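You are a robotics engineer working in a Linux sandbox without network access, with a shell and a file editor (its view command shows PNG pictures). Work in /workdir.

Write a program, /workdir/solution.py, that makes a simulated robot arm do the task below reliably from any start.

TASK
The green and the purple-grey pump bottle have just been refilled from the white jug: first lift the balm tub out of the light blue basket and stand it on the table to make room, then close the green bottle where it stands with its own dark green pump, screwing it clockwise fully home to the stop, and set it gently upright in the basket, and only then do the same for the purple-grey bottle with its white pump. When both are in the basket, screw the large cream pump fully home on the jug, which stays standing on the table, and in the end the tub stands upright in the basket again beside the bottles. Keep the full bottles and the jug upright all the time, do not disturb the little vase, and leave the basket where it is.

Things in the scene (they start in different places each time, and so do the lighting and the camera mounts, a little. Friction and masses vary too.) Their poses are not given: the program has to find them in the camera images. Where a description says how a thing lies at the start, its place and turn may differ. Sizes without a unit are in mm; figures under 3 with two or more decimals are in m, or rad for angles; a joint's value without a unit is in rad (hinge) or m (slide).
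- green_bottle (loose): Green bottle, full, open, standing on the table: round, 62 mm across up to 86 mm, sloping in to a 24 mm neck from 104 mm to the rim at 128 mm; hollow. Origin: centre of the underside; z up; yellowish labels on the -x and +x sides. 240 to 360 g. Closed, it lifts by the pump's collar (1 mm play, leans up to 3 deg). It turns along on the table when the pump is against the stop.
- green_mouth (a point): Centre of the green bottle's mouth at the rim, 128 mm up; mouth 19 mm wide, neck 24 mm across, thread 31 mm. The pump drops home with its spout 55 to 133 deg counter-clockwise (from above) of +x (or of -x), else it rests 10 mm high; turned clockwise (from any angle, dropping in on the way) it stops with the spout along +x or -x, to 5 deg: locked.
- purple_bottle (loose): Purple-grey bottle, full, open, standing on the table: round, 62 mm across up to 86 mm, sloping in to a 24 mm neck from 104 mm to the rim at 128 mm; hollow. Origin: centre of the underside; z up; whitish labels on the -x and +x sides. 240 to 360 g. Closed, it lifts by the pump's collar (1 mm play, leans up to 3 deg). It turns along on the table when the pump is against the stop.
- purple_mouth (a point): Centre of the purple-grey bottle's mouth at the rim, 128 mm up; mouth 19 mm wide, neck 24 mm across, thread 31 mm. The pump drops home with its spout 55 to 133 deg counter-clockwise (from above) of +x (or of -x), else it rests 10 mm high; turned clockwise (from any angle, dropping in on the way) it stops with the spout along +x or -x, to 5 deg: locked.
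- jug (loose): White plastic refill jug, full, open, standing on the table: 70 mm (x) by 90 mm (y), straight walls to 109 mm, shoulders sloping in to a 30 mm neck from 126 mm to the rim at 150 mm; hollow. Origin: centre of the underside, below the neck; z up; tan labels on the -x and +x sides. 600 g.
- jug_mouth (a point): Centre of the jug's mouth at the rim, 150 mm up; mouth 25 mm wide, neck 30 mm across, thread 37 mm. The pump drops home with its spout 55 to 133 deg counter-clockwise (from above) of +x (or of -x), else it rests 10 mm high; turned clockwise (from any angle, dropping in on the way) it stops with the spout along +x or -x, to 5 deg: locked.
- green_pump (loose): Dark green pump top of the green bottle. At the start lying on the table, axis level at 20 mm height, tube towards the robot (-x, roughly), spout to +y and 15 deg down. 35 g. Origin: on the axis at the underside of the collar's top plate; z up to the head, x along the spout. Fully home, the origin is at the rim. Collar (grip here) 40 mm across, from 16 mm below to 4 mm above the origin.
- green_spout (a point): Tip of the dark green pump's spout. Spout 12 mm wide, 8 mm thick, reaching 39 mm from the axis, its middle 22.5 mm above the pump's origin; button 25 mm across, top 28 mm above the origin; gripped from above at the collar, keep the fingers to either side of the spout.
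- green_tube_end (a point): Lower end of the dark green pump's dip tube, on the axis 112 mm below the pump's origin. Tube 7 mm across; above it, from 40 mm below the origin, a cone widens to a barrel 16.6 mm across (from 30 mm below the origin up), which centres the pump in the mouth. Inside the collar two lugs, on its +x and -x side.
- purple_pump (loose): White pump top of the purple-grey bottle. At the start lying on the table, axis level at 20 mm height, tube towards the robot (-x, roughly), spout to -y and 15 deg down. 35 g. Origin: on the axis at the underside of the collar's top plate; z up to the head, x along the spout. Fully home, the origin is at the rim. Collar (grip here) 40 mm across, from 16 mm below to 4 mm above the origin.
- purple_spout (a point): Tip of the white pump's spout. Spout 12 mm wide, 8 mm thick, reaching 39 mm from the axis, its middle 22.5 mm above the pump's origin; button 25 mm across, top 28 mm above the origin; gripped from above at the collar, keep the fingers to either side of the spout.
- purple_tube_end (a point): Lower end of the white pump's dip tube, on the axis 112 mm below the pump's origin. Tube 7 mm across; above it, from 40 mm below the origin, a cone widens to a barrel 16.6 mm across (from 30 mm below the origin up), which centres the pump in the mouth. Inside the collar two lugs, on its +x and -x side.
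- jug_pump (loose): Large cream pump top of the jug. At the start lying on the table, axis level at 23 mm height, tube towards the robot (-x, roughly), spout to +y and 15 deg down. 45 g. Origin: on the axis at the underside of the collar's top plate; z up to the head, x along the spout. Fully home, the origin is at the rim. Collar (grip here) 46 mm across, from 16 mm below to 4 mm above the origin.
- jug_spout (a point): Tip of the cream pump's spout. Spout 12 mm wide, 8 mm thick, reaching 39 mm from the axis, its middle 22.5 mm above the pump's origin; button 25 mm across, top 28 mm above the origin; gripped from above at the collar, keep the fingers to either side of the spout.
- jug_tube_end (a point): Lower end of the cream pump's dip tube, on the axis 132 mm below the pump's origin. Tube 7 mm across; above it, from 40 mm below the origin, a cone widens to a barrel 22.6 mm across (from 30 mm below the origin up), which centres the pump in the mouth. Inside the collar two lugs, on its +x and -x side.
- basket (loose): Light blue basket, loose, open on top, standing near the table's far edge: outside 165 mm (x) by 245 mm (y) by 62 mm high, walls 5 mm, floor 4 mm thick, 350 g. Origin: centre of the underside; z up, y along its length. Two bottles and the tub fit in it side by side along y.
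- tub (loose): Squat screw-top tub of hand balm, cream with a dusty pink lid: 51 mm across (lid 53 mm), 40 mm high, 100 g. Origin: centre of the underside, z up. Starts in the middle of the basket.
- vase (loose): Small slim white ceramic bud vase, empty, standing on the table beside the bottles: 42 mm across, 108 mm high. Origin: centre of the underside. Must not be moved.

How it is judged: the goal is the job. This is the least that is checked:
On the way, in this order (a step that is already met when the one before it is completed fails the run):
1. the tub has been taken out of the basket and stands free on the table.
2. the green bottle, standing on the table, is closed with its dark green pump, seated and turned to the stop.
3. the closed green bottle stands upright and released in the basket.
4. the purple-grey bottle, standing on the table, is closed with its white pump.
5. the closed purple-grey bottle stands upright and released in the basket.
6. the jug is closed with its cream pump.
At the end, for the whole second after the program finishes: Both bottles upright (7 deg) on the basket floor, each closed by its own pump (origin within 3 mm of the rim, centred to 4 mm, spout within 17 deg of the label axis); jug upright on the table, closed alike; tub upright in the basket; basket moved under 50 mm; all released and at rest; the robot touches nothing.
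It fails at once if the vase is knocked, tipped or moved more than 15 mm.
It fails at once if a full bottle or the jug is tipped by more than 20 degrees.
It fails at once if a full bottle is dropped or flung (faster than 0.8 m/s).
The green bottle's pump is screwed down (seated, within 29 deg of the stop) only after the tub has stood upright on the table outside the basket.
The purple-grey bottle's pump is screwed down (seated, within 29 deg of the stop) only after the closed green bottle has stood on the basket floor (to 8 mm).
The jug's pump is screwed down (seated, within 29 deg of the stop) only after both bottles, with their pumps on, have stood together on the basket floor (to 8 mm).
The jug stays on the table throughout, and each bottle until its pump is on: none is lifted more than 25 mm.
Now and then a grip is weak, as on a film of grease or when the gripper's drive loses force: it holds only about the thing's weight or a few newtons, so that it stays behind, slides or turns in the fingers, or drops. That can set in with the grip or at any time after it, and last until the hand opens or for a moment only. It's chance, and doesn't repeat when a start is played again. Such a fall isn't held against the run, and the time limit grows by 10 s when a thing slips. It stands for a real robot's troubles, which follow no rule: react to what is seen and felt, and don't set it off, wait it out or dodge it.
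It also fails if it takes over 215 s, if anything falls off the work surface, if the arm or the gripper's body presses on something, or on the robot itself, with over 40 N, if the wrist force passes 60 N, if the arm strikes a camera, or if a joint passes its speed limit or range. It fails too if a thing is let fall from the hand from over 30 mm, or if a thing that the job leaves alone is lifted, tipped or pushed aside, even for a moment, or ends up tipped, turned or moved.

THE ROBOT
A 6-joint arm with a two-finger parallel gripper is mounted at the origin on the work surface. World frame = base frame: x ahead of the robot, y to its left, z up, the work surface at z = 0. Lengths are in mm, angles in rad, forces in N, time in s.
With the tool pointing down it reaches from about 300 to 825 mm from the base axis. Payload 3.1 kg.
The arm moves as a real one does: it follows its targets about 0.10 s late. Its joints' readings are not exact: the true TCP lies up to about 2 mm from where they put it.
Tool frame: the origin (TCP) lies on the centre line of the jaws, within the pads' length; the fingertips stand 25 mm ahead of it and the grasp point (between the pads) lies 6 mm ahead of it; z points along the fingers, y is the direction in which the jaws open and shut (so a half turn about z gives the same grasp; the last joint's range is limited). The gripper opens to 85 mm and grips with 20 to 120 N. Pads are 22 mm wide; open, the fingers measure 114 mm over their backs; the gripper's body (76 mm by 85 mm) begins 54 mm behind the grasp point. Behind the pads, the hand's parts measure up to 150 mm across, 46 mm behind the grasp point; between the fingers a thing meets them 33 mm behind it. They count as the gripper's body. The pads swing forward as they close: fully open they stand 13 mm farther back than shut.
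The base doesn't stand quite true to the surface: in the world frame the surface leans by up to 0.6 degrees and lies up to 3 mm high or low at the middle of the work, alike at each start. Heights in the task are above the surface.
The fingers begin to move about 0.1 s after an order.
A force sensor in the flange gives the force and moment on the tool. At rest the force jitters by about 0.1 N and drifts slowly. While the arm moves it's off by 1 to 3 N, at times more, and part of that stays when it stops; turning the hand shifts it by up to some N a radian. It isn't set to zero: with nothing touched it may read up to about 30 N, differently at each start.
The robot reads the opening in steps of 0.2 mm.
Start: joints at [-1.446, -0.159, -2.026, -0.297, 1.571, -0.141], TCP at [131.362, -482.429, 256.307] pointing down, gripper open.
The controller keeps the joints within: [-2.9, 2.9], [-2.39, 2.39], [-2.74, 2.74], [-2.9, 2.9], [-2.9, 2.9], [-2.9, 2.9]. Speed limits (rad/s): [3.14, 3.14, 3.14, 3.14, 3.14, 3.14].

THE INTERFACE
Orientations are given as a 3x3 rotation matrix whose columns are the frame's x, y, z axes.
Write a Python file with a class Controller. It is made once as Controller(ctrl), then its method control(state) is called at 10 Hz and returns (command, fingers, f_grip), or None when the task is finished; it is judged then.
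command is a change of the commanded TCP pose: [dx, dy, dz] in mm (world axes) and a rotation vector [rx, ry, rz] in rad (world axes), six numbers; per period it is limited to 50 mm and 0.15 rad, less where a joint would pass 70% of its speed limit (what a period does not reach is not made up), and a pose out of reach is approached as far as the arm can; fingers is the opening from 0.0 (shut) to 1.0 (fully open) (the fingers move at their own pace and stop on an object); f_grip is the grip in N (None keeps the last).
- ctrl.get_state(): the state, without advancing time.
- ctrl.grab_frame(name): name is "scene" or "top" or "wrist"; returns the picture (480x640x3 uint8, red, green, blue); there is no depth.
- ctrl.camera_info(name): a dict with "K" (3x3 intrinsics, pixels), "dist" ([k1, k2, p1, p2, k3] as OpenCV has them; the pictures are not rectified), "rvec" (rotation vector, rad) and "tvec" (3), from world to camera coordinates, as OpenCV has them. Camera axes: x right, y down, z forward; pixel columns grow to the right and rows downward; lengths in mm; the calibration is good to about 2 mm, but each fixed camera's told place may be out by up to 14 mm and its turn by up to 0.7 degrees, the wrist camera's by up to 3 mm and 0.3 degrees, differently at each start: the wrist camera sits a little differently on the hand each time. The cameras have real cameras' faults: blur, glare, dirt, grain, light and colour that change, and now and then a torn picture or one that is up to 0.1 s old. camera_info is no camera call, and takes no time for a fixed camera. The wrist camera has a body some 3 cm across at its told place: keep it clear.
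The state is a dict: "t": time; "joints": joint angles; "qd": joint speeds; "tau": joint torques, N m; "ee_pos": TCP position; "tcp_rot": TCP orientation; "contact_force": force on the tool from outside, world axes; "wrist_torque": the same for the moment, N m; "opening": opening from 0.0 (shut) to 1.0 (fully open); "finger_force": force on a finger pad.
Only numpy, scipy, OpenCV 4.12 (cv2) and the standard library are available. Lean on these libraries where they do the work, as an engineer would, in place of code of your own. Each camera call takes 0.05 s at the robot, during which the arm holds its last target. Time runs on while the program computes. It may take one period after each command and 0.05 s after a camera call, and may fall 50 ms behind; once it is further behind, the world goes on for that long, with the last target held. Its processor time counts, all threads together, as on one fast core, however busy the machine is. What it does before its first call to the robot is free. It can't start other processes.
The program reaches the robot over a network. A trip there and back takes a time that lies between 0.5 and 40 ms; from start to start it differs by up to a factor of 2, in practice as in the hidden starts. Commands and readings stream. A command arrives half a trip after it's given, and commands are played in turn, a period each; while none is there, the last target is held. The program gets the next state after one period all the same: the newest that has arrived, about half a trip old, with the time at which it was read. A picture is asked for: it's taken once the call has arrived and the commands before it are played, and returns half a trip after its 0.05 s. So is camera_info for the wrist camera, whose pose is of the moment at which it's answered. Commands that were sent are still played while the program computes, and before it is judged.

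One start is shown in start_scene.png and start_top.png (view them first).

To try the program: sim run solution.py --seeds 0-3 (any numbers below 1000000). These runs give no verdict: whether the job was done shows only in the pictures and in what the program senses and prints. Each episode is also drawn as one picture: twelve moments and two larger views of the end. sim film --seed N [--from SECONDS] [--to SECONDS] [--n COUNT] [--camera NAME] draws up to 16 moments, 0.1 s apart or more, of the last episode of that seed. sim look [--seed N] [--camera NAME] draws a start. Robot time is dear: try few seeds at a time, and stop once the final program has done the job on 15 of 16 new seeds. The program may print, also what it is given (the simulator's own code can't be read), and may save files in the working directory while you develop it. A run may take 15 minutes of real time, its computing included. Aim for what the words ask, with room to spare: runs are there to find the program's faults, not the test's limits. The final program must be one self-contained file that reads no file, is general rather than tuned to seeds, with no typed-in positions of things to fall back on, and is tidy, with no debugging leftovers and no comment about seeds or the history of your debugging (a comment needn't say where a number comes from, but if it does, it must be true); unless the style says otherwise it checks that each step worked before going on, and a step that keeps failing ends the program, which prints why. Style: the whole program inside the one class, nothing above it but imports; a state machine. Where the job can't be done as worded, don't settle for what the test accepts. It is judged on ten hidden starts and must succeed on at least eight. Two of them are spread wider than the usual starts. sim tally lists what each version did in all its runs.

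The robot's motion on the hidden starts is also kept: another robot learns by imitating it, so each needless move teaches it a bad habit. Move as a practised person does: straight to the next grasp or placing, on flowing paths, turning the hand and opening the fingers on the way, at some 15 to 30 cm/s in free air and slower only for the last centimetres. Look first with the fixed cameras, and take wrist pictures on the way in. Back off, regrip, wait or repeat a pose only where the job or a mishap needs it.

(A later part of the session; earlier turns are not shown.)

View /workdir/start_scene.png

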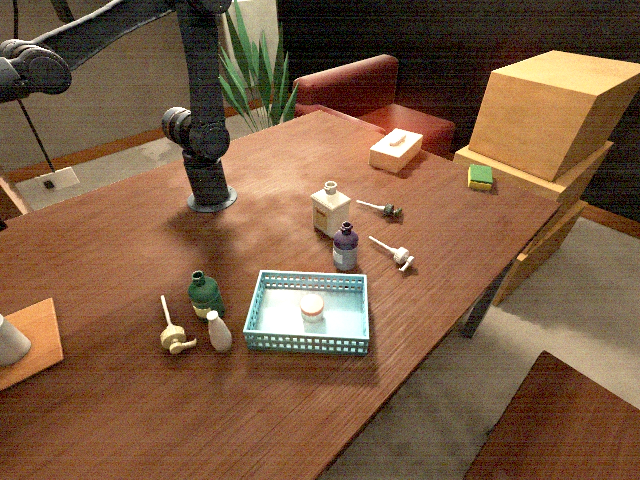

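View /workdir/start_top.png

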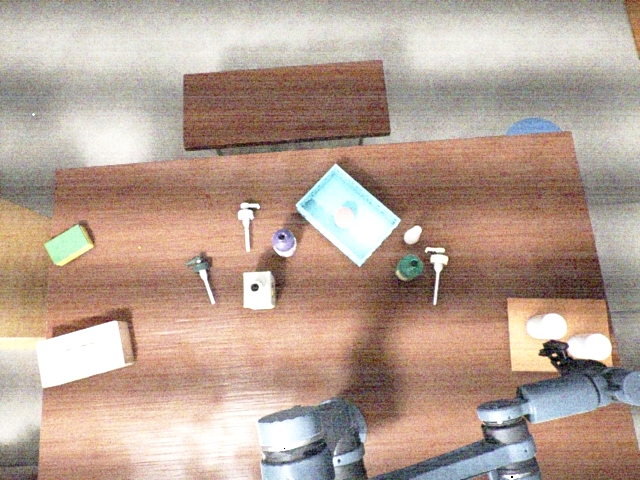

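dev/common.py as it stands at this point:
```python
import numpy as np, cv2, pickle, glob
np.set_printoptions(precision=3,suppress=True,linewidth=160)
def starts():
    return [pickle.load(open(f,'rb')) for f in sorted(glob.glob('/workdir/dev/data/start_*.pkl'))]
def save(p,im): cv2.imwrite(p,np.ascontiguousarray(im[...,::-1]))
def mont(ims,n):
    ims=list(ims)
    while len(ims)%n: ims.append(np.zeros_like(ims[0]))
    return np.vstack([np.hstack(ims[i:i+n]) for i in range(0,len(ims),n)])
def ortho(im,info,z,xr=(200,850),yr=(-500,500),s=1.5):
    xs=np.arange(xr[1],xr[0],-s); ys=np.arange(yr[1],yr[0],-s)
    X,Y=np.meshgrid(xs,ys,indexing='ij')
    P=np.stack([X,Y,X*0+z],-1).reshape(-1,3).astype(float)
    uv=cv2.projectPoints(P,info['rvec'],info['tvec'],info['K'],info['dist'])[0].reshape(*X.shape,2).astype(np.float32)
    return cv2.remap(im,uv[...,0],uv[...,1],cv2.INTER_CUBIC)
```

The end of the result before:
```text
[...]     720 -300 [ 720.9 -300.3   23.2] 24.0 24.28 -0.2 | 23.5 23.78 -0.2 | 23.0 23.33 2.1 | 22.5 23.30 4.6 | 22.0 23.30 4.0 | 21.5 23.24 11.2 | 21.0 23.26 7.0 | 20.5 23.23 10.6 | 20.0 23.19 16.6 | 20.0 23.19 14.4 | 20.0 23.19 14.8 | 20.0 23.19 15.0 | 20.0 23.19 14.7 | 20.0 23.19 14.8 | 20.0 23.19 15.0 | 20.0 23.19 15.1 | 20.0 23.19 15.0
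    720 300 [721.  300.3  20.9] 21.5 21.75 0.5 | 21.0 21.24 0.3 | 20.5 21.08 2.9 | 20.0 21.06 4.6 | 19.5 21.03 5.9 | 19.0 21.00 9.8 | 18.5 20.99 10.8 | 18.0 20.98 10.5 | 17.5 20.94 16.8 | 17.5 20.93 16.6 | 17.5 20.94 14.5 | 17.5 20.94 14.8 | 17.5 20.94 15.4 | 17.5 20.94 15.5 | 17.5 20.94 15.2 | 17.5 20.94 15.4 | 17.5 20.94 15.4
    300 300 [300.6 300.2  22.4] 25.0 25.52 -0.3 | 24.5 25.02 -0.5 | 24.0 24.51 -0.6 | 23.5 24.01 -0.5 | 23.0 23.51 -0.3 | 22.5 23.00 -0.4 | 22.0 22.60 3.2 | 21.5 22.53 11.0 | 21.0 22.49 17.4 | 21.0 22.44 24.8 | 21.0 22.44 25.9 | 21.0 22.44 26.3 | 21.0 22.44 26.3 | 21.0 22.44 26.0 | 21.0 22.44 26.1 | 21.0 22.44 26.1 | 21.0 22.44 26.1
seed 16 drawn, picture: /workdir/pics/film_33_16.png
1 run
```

```bash
cd /workdir/dev; cat > vis.py <<'E'
from types import SimpleNamespace
import cv2
import numpy as np
from scipy.spatial.transform import Rotation


class Controller:
    TABLE = (-0.2, -0.00357, -0.00375)
    INKS = {
        "white": (-0.4, 0.5, 0.6), "green": (-0.8, 1.0, -0.4), "purple": (0.0, -1.2, 1.0),
        "cyan": (-1.0, 0.5, 0.5), "pink": (1.0, -0.7, -0.3), "moss": (-1.0, 0.7, 0.0),
        "dark": (-0.33, -0.33, -0.33), "light": (0.33, 0.33, 0.33), "grey": (-1.0, 0.0, 1.0),
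    }
    def __init__(self):
        self.maps = {}
        self.things = self._catalogue()

    def _table(self, x, y):
        return self.TABLE[0] + self.TABLE[1] * x + self.TABLE[2] * y

    @staticmethod
    def _turn(axis, angle):
        return cv2.Rodrigues(np.asarray(axis, float) * angle)[0]

    @staticmethod
    def _lathe(*profile):
        a = np.linspace(0, 2 * np.pi, 32, endpoint=False)
        return np.vstack([np.c_[r * np.cos(a), r * np.sin(a), np.full(len(a), z)] for z, r in profile])

    @staticmethod
    def _box(xs, ys, zs):
        return np.array([(x, y, z) for x in xs for y in ys for z in zs], float)

    def _catalogue(self):
        lathe, box = self._lathe, self._box
        things = {}
        def add(name, kind, parts, marks=(), **more):
            things[name] = SimpleNamespace(name=name, kind=kind, parts=parts, marks=marks, pos=None, yaw=0.0, **more)
        for name, body, top in (("green", "green", "green"), ("purple", "grey", "purple")):
            add(name, "bottle", [(lathe((1, 30), (4, 31), (70, 31)), body), (lathe((70, 31), (86, 31), (96, 24), (104, 12)), top),
                                 (lathe((104, 12), (128, 12)), top)], [(lathe((128, 9.5)), "dark")], rim=128.0)
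        add("jug", "jug", [(np.vstack([box((-35, 35), (-45, 45), (0, 109)), lathe((126, 15))]), "white"),
                           (lathe((126, 15), (150, 15)), "white")], [(lathe((150, 12.5)), "dark")], rim=150.0)
        for name, ink, collar, barrel, tube, side in (("green", "moss", 20.0, 8.3, 112.0, 1), ("purple", "white", 20.0, 8.3, 112.0, -1), ("jug", "white", 23.0, 11.3, 132.0, 1)):
            add(name + "_pump", "pump",
                [(lathe((-tube, 3.5), (-40, 3.5)), "white"), (lathe((-40, 3.5), (-30, barrel), (-16, barrel)), "white"),
                 (lathe((-16, collar), (4, collar)), ink), (lathe((4, 5), (19, 5)), None), (lathe((18, 12.5), (28, 12.5)), ink),
                 (box((0, 39), (-6, 6), (18.5, 26.5)), ink)], collar=collar, tube=tube, side=side)
        add("basket", "basket", [(box((-82.5, 82.5), (-122.5, 122.5), (0, 62)), "cyan")])
        add("tub", "tub", [(lathe((0, 25.5), (28, 26.5), (40, 26.5)), None)], [(lathe((40, 26.5)), "pink")])
        add("vase", "vase", [(lathe((0, 15), (15, 20), (32, 21), (55, 18), (96, 9)), "white"), (lathe((96, 9), (108, 11)), "white")])
        return things

    def _frame(self, thing, xy=None, yaw=None):
        x, y = thing.pos if xy is None else xy
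        rot = self._turn((0, 0, 1), thing.yaw if yaw is None else yaw)
        z = self._table(x, y)
        if thing.kind == "pump":
            rot = rot @ self._turn((0, 1, 0), np.pi / 2) @ self._turn((0, 0, 1), thing.side * np.radians(75))
            z += thing.collar
        if thing.kind == "tub": z += 4
        return rot, np.array([x, y, z])

    def _view(self, name, frames, info):
        if name not in self.maps:
            self.maps[name] = cv2.initUndistortRectifyMap(info["K"], info["dist"], None, info["K"], (640, 480), cv2.CV_16SC2)
        image = frames[0]
        if len(frames) == 3:
            a, b, c = frames
            image = np.maximum(np.minimum(a, b), np.minimum(np.maximum(a, b), c))
        image = cv2.remap(image, *self.maps[name], cv2.INTER_LINEAR, borderMode=cv2.BORDER_REPLICATE)
        rot = cv2.Rodrigues(np.asarray(info["rvec"], float))[0]
        return SimpleNamespace(image=image, log=cv2.LUT(image, np.log(np.arange(256, dtype=np.float32) + 40)), lens=info["K"] @ rot,
                               eye=-rot.T @ np.ravel(info["tvec"]), edges={})

    @staticmethod
    def _pixels(view, points):
        h = (points - view.eye) @ view.lens.T
        return h[..., :2] / np.maximum(h[..., 2:], 1.0)

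    def _edges(self, view, ink, blur):
        if (ink, blur) not in view.edges:
            tone = cv2.GaussianBlur(cv2.transform(view.log, np.float32([self.INKS[ink]])), (0, 0), blur)
            gx, gy = cv2.Sobel(tone, -1, 1, 0, scale=0.125), cv2.Sobel(tone, -1, 0, 1, scale=0.125)
            size = cv2.magnitude(gx, gy)
            size = cv2.magnitude(size, 1.5 * cv2.blur(size, (41, 41)) + 0.012 / blur)
            view.edges[ink, blur] = cv2.merge([gx / size, gy / size])
        return view.edges[ink, blur]

    def _outline(self, view, thing, rot, pos, count):
        hulls = []
        for solid, group in ((True, thing.parts), (False, thing.marks)):
            for corners, ink in group:
                world = corners @ rot.T + pos
                pixels = self._pixels(view, world)
                order = cv2.convexHull(pixels.astype(np.float32), returnPoints=False)[:, 0]
                order = np.append(order, order[0])
                along = np.diff(pixels[order], axis=0)
                length = np.hypot(*along.T) + 1e-9
                inward = along[:, ::-1] * (-1, 1) / length[:, None]
                hulls.append((solid, ink, world[order], pixels[order[:-1]], inward, np.r_[0, np.cumsum(length)]))
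        step = sum(h[5][-1] for h in hulls if h[1]) / count
        outline = []
        for k, (solid, ink, world, _, inward, run) in enumerate(hulls):
            if ink is None:
                continue
            at = np.arange(min(step, run[-1]) / 2, run[-1], step)
            edge = np.searchsorted(run, at) - 1
            share = ((at - run[edge]) / np.diff(run)[edge])[:, None]
            points = world[edge] * (1 - share) + world[edge + 1] * share
            outside = self._pixels(view, points) - 0.7 * inward[edge]
            keep = np.ones(len(at), bool)
            for j, other in enumerate(hulls):
                if solid and other[0] and j != k:
                    keep &= (outside @ other[4].T - (other[3] * other[4]).sum(1)).min(1) < 0
            if keep.any():
                outline.append((ink, points[keep], inward[edge][keep]))
        return outline

    def _match(self, view, outline, shifts, blur):
        moved = (shifts @ view.lens.T).astype(np.float32)
        total, count = 0.0, 0
        for ink, points, inward in outline:
            base = ((points - view.eye) @ view.lens.T).astype(np.float32)
            u, v, w = (moved[:, k, None] + base[:, k] for k in range(3))
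            slope = cv2.remap(self._edges(view, ink, blur), u / w, v / w, cv2.INTER_LINEAR)
            total = total + slope.reshape(len(moved), -1) @ inward.astype(np.float32).ravel()
            count += len(points)
        return total / count

    def _search(self, view, thing, rot, pos, plane, reach, step, turns, blur, count=120):
        ticks = np.arange(-round(reach / step), round(reach / step) + 1) * step
        shifts = (ticks[:, None, None] * plane[0] + ticks[None, :, None] * plane[1]).reshape(-1, 3)
        best = (-np.inf,)
        for angle in turns:
            turned = self._turn(np.cross(*plane), angle) @ rot
            score = self._match(view, self._outline(view, thing, turned, pos, count), shifts, blur)
            k = int(score.argmax())
            if score[k] > best[0]:
                best = (float(score[k]), shifts[k], angle)
        return best

    def _sweep(self, view, thing, xs, ys, yaws):
        scores = np.empty((len(yaws), len(xs), len(ys)), np.float32)
        for strip in np.array_split(np.arange(len(ys)), int(np.ceil(np.ptp(ys) / 280))):
            centre = np.array([xs.mean(), ys[strip].mean()])
            shifts = np.stack(np.meshgrid(xs - centre[0], ys[strip] - centre[1], [0.0], indexing="ij"), -1).reshape(-1, 3)
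            for k, yaw in enumerate(yaws):
                outline = self._outline(view, thing, *self._frame(thing, centre, yaw), 56)
                scores[k][:, strip] = self._match(view, outline, shifts, 1.6).reshape(len(xs), -1)
        return scores

    FLAT = np.eye(3)[:2]
    def _candidates(self, views, thing, xs, ys, yaws, count, slack):
        cell = xs[1] - xs[0]
        maps = [self._sweep(view, thing, xs, ys, yaws) for view in views]
        kernel = np.ones((2 * round(slack / cell) + 1,) * 2, np.uint8)
        total = maps[0] + np.array([cv2.dilate(m, kernel) for m in maps[1]]) 
        total = np.maximum(total, maps[1] + np.array([cv2.dilate(m, kernel) for m in maps[0]]))
        found = []
        for _ in range(count):
            k, i, j = np.unravel_index(total.argmax(), total.shape)
            total[:, np.hypot(xs[:, None] - xs[i], ys - ys[j]) < 45] = -1
            turns = np.array([-1, -0.5, 0, 0.5, 1]) * (yaws[1] - yaws[0]) * 0.8 if len(yaws) > 1 else [0]
            fits = [self._search(view, thing, *self._frame(thing, (xs[i], ys[j]), yaws[k]), self.FLAT, slack + cell, 2.0, turns, 1.0, 100) for view in views]
            weight = np.array([max(f[0], 0.01) ** 3 for f in fits]) * (3, 1)
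            shift, turn = (np.average([f[n] for f in fits], axis=0, weights=weight) for n in (1, 2))
            found.append(SimpleNamespace(score=fits[0][0] + fits[1][0], pos=np.array([xs[i], ys[j]]) + shift[:2], yaw=yaws[k] + turn, fits=fits, shift=shift))
        return sorted(found, key=lambda c: -c.score)

    def survey(self, views):
        T=self.things; out={}
        b=self._candidates(views,T['basket'],np.arange(500,820,6.),np.arange(-240,241,6.),np.radians(np.arange(0,180,6)),1,42)[0]
        for v,f in zip(views,b.fits): v.eye=v.eye+b.shift-f[1]
        out['basket']=[b]
        out['tub']=self._candidates(views,T['tub'],b.pos[0]+np.arange(-96,97,4.),b.pos[1]+np.arange(-96,97,4.),[0],2,8)
        xs,ys=np.arange(300,740,6.),np.arange(-540,541,6.)
        for n in ('green','purple','jug','vase','green_pump','jug_pump','purple_pump'):
            t=T[n]
            yaws=np.radians(np.arange(-54,55,9)) if t.kind=='pump' else np.radians(np.arange(0,180,15)) if n=='jug' else [0]
            out[n]=self._candidates(views,t,xs,ys,yaws,3,18)
        return out
E
cat > t1.py <<'E'
from common import *
from vis import Controller
import time
S=starts(); ims=[]
def draw(c,v,im,t,rot,pos,k,col=(255,0,0)):
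    for ink,p,n in c._outline(v,t,rot,pos,120):
        for u in c._pixels(v,p): cv2.circle(im,tuple(((u+.5)*k-.5).round().astype(int)),1,col,-1)
if __name__=='__main__':
  for i,d in enumerate(S):
    c=Controller(); t0=time.process_time()
    vs=[c._view(n,d[n],d[n+'_info']) for n in('top','scene')]
    out=c.survey(vs)
    print(i,'%.2f'%(time.process_time()-t0),' | '.join(n[:2]+n[-1]+' '+','.join('%.2f'%x.score for x in o)+'(%.2f)'%o[0].fits[0][0] for n,o in out.items()))
    im=cv2.resize(vs[0].image,None,fx=1.3,fy=1.3)
    for n,o in out.items():
        draw(c,vs[0],im,c.things[n],*c._frame(c.things[n],o[0].pos,o[0].yaw),1.3,{'green':(0,255,0),'purpl':(0,0,255)}.get(n[:5],(255,0,0)))
    ims.append(im[160:450,170:660])
  save('a.png',mont(ims[:16],4));save('b.png',mont(ims[16:],4))
E
OMP_NUM_THREADS=1 python3 t1.py
```

```text
0 9.43 bat 1.55(0.75) | tub 1.11,0.64(0.78) | grn 1.56,1.21,0.68(0.78) | pue 1.52,0.73,0.54(0.82) | jug 1.56,0.73,0.70(0.83) | vae 1.77,0.99,0.96(0.92) | grp 1.17,0.92,0.90(0.65) | jup 1.66,1.06,0.98(0.81) | pup 1.41,1.19,0.91(0.80)
1 5.20 bat 1.50(0.71) | tub 1.45,0.58(0.56) | grn 1.66,0.93,0.83(0.79) | pue 1.62,0.86,0.72(0.82) | jug 1.10,1.03,0.69(0.84) | vae 1.31,0.95,0.92(0.90) | grp 1.35,0.96,0.88(0.66) | jup 1.54,1.05,1.03(0.81) | pup 1.51,1.24,1.06(0.79)
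2 5.30 bat 1.76(0.87) | tub 1.64,0.60(0.85) | grn 1.55,0.86,0.78(0.74) | pue 1.43,0.82,0.68(0.80) | jug 1.54,0.86,0.76(0.84) | vae 1.78,0.95,0.94(0.90) | grp 1.47,1.14,0.98(0.64) | jup 1.62,1.25,0.87(0.78) | pup 1.71,1.26,1.01(0.85)
3 5.21 bat 1.75(0.83) | tub 1.76,0.39(0.85) | grn 1.52,0.65,0.65(0.76) | pue 1.65,0.70,0.68(0.80) | jug 1.56,0.84,0.71(0.86) | vae 1.80,1.07,1.05(0.91) | grp 1.45,0.88,0.85(0.63) | jup 1.60,1.24,0.91(0.79) | pup 1.65,1.24,1.01(0.82)
4 5.05 bat 1.68(0.83) | tub 1.74,0.59(0.80) | grn 1.65,0.66,0.63(0.81) | pue 1.62,0.64,0.59(0.85) | jug 1.07,0.79,0.78(0.81) | vae 1.64,1.16,1.06(0.86) | grp 1.33,1.05,1.02(0.72) | jup 1.57,1.32,0.98(0.87) | pup 1.71,1.19,1.12(0.85)
5 4.09 bat 1.52(0.69) | tub 1.32,0.73(0.51) | grn 1.44,0.72,0.58(0.70) | pue 1.48,0.57,0.52(0.77) | jug 1.18,0.82,0.80(0.80) | vae 1.79,0.98,0.94(0.92) | grp 1.36,0.80,0.70(0.61) | jup 1.29,1.11,1.06(0.71) | pup 1.49,0.99,0.97(0.79)
6 4.10 bat 1.72(0.82) | tub 1.80,0.76(0.89) | grn 1.63,0.62,0.55(0.80) | pue 1.41,1.01,0.84(0.77) | jug 1.38,0.84,0.82(0.86) | vae 1.07,0.87,0.87(0.85) | grp 1.51,0.99,0.99(0.73) | jup 1.47,1.30,1.19(0.84) | pup 1.69,1.19,1.15(0.83)
7 4.92 bat 1.72(0.87) | tub 1.64,0.71(0.75) | grn 1.58,0.67,0.62(0.80) | pue 1.63,0.88,0.78(0.85) | jug 1.36,0.80,0.75(0.81) | vae 1.74,1.02,0.89(0.84) | grp 1.50,0.91,0.90(0.70) | jup 1.49,1.25,1.09(0.77) | pup 1.72,1.16,1.09(0.83)
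8 4.16 bat 1.64(0.74) | tub 0.85,0.61(0.20) | grn 1.63,0.66,0.59(0.78) | pue 1.55,0.74,0.71(0.70) | jug 1.16,0.79,0.68(0.78) | vae 1.77,0.95,0.83(0.88) | grp 1.54,0.96,0.91(0.72) | jup 1.39,1.05,0.97(0.66) | pup 1.33,1.10,0.97(0.60)
9 5.68 bat 1.75(0.85) | tub 0.99,0.54(0.70) | grn 1.60,0.72,0.71(0.80) | pue 1.68,0.75,0.73(0.87) | jug 1.52,0.93,0.79(0.86) | vae 1.78,1.13,1.00(0.90) | grp 1.61,1.27,1.00(0.76) | jup 1.69,1.11,0.93(0.86) | pup 1.59,1.32,1.00(0.79)
10 5.59 bat 1.65(0.81) | tub 1.23,0.68(0.72) | grn 1.57,0.96,0.88(0.74) | pue 1.64,1.23,0.75(0.83) | jug 1.44,0.77,0.73(0.89) | vae 1.78,0.90,0.87(0.93) | grp 1.40,0.85,0.85(0.65) | jup 1.53,1.20,1.03(0.81) | pup 1.70,1.18,0.97(0.85)
11 5.87 bat 1.46(0.54) | tub 1.05,0.41(0.12) | grn 1.61,1.04,0.69(0.74) | pue 1.21,0.99,0.61(0.36) | jug 1.41,0.98,0.73(0.73) | vae 1.75,0.91,0.74(0.87) | grp 1.35,0.67,0.67(0.57) | jup 1.07,0.99,0.70(0.22) | pup 1.34,1.01,0.85(0.48)
12 5.76 bat 1.59(0.85) | tub 1.46,0.57(0.77) | grn 1.48,0.65,0.59(0.76) | pue 1.46,0.66,0.56(0.80) | jug 1.33,0.82,0.70(0.76) | vae 1.55,1.14,1.09(0.66) | grp 1.47,0.95,0.83(0.68) | jup 1.47,1.13,1.03(0.71) | pup 1.28,1.19,1.06(0.83)
13 5.52 bat 1.75(0.86) | tub 1.71,0.57(0.90) | grn 1.55,0.90,0.67(0.73) | pue 1.53,0.71,0.66(0.74) | jug 1.57,0.78,0.77(0.86) | vae 1.74,1.16,0.93(0.88) | grp 1.46,0.99,0.91(0.64) | jup 1.29,1.23,0.80(0.79) | pup 1.72,1.09,0.88(0.85)
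14 6.28 bat 1.62(0.76) | tub 1.39,0.72(0.54) | grn 1.52,0.72,0.50(0.73) | pue 1.43,0.69,0.66(0.64) | jug 1.40,1.30,0.66(0.80) | vae 1.22,0.89,0.79(0.30) | grp 1.46,1.09,0.99(0.63) | jup 1.64,1.33,0.86(0.77) | pup 1.66,1.32,0.98(0.82)
15 5.64 bat 1.72(0.80) | tub 1.55,0.46(0.64) | grn 1.57,0.61,0.61(0.78) | pue 1.37,0.85,0.57(0.78) | jug 1.56,1.33,0.72(0.86) | vae 1.72,1.01,0.92(0.81) | grp 1.49,1.01,0.96(0.69) | jup 1.69,1.23,1.21(0.83) | pup 1.65,1.33,1.24(0.82)
16 5.87 bat 1.76(0.85) | tub 1.67,0.59(0.77) | grn 1.63,0.73,0.69(0.81) | pue 1.61,0.75,0.63(0.81) | jug 1.34,0.89,0.76(0.82) | vae 1.61,1.18,1.03(0.80) | grp 1.39,0.90,0.87(0.65) | jup 1.25,1.09,1.07(0.79) | pup 1.59,1.12,0.99(0.78)
17 5.82 bat 1.72(0.84) | tub 1.68,0.51(0.84) | grn 1.65,0.91,0.84(0.79) | pue 1.54,0.85,0.65(0.85) | jug 1.54,0.78,0.70(0.85) | vae 1.67,0.95,0.93(0.88) | grp 1.51,0.99,0.78(0.73) | jup 1.48,1.03,0.96(0.78) | pup 1.38,1.20,0.97(0.78)
18 5.54 bat 1.68(0.80) | tub 1.17,0.32(0.24) | grn 1.69,0.71,0.50(0.83) | pue 1.64,0.85,0.51(0.85) | jug 1.44,0.80,0.78(0.81) | vae 1.29,0.93,0.86(0.90) | grp 1.45,1.03,1.00(0.71) | jup 1.58,1.21,0.87(0.73) | pup 1.61,1.24,0.95(0.76)
19 5.21 bat 1.70(0.85) | tub 1.47,0.54(0.87) | grn 1.51,0.69,0.63(0.76) | pue 1.58,0.60,0.58(0.74) | jug 1.41,0.88,0.77(0.77) | vae 1.48,0.95,0.90(0.82) | grp 1.42,0.95,0.93(0.64) | jup 1.46,1.13,1.11(0.84) | pup 1.64,1.17,1.16(0.82)
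20 5.87 bat 1.65(0.73) | tub 1.70,0.47(0.77) | grn 1.65,0.70,0.59(0.81) | pue 1.41,0.92,0.58(0.75) | jug 1.55,0.86,0.80(0.85) | vae 1.79,1.09,1.01(0.87) | grp 1.56,0.97,0.91(0.69) | jup 1.56,1.28,1.14(0.80) | pup 1.67,1.22,1.11(0.83)
21 5.59 bat 1.49(0.87) | tub 1.47,0.44(0.57) | grn 1.34,0.60,0.47(0.80) | pue 1.25,0.57,0.51(0.85) | jug 1.29,0.78,0.65(0.82) | vae 1.60,0.90,0.88(0.89) | grp 1.32,1.01,0.94(0.68) | jup 1.70,1.20,0.88(0.84) | pup 1.56,1.22,0.95(0.82)
22 4.09 bat 1.75(0.85) | tub 1.49,0.62(0.70) | grn 1.49,0.70,0.67(0.77) | pue 1.48,0.66,0.61(0.68) | jug 1.53,0.74,0.67(0.85) | vae 1.72,1.11,0.97(0.86) | grp 1.49,1.17,1.06(0.69) | jup 1.62,1.25,1.07(0.74) | pup 1.69,1.22,1.09(0.80)
23 3.50 bat 1.73(0.84) | tub 1.60,0.50(0.71) | grn 1.50,0.77,0.73(0.75) | pue 1.58,0.63,0.63(0.84) | jug 1.54,0.80,0.72(0.83) | vae 1.60,1.03,0.88(0.68) | grp 1.37,1.18,0.83(0.67) | jup 1.71,1.22,0.99(0.82) | pup 1.72,1.38,1.07(0.82)
24 5.87 bat 1.74(0.85) | tub 1.70,0.72(0.83) | grn 1.68,0.81,0.73(0.83) | pue 1.67,0.70,0.61(0.85) | jug 1.55,0.82,0.78(0.87) | vae 1.82,1.08,0.88(0.91) | grp 1.47,1.00,0.87(0.64) | jup 1.56,1.19,1.01(0.79) | pup 1.64,1.20,1.09(0.80)
25 4.54 bat 1.65(0.75) | tub 1.42,0.57(0.50) | grn 1.48,0.57,0.55(0.76) | pue 1.28,0.61,0.52(0.67) | jug 1.31,0.78,0.77(0.78) | vae 1.43,1.05,1.03(0.57) | grp 1.41,0.95,0.72(0.63) | jup 1.71,1.20,1.06(0.84) | pup 1.71,1.34,1.06(0.84)
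26 4.45 bat 1.69(0.79) | tub 1.82,0.58(0.90) | grn 1.63,0.79,0.62(0.80) | pue 1.59,0.98,0.56(0.83) | jug 1.40,0.75,0.72(0.87) | vae 1.03,1.00,0.92(0.87) | grp 1.42,0.98,0.93(0.67) | jup 1.59,1.25,0.95(0.82) | pup 1.63,1.22,0.86(0.82)
27 3.72 bat 1.77(0.88) | tub 1.43,0.48(0.83) | grn 1.57,0.66,0.61(0.77) | pue 1.57,0.68,0.58(0.83) | jug 1.28,0.71,0.68(0.77) | vae 1.72,0.97,0.96(0.79) | grp 1.59,1.26,1.13(0.73) | jup 1.72,1.23,1.20(0.84) | pup 1.77,1.32,1.27(0.86)
28 4.05 bat 1.37(0.88) | tub 1.33,0.47(0.84) | grn 1.47,0.54,0.50(0.80) | pue 1.24,0.50,0.45(0.84) | jug 1.38,0.68,0.67(0.85) | vae 1.67,1.05,1.00(0.90) | grp 1.43,0.95,0.78(0.67) | jup 1.67,1.21,0.92(0.86) | pup 1.61,1.26,0.97(0.80)
29 6.03 bat 1.79(0.88) | tub 1.66,0.58(0.91) | grn 1.67,0.71,0.63(0.81) | pue 1.63,0.67,0.65(0.76) | jug 1.53,0.89,0.84(0.82) | vae 1.40,0.90,0.89(0.69) | grp 1.46,1.03,0.99(0.65) | jup 1.64,1.33,0.91(0.80) | pup 1.71,1.32,1.00(0.87)
```

View /workdir/dev/a.png

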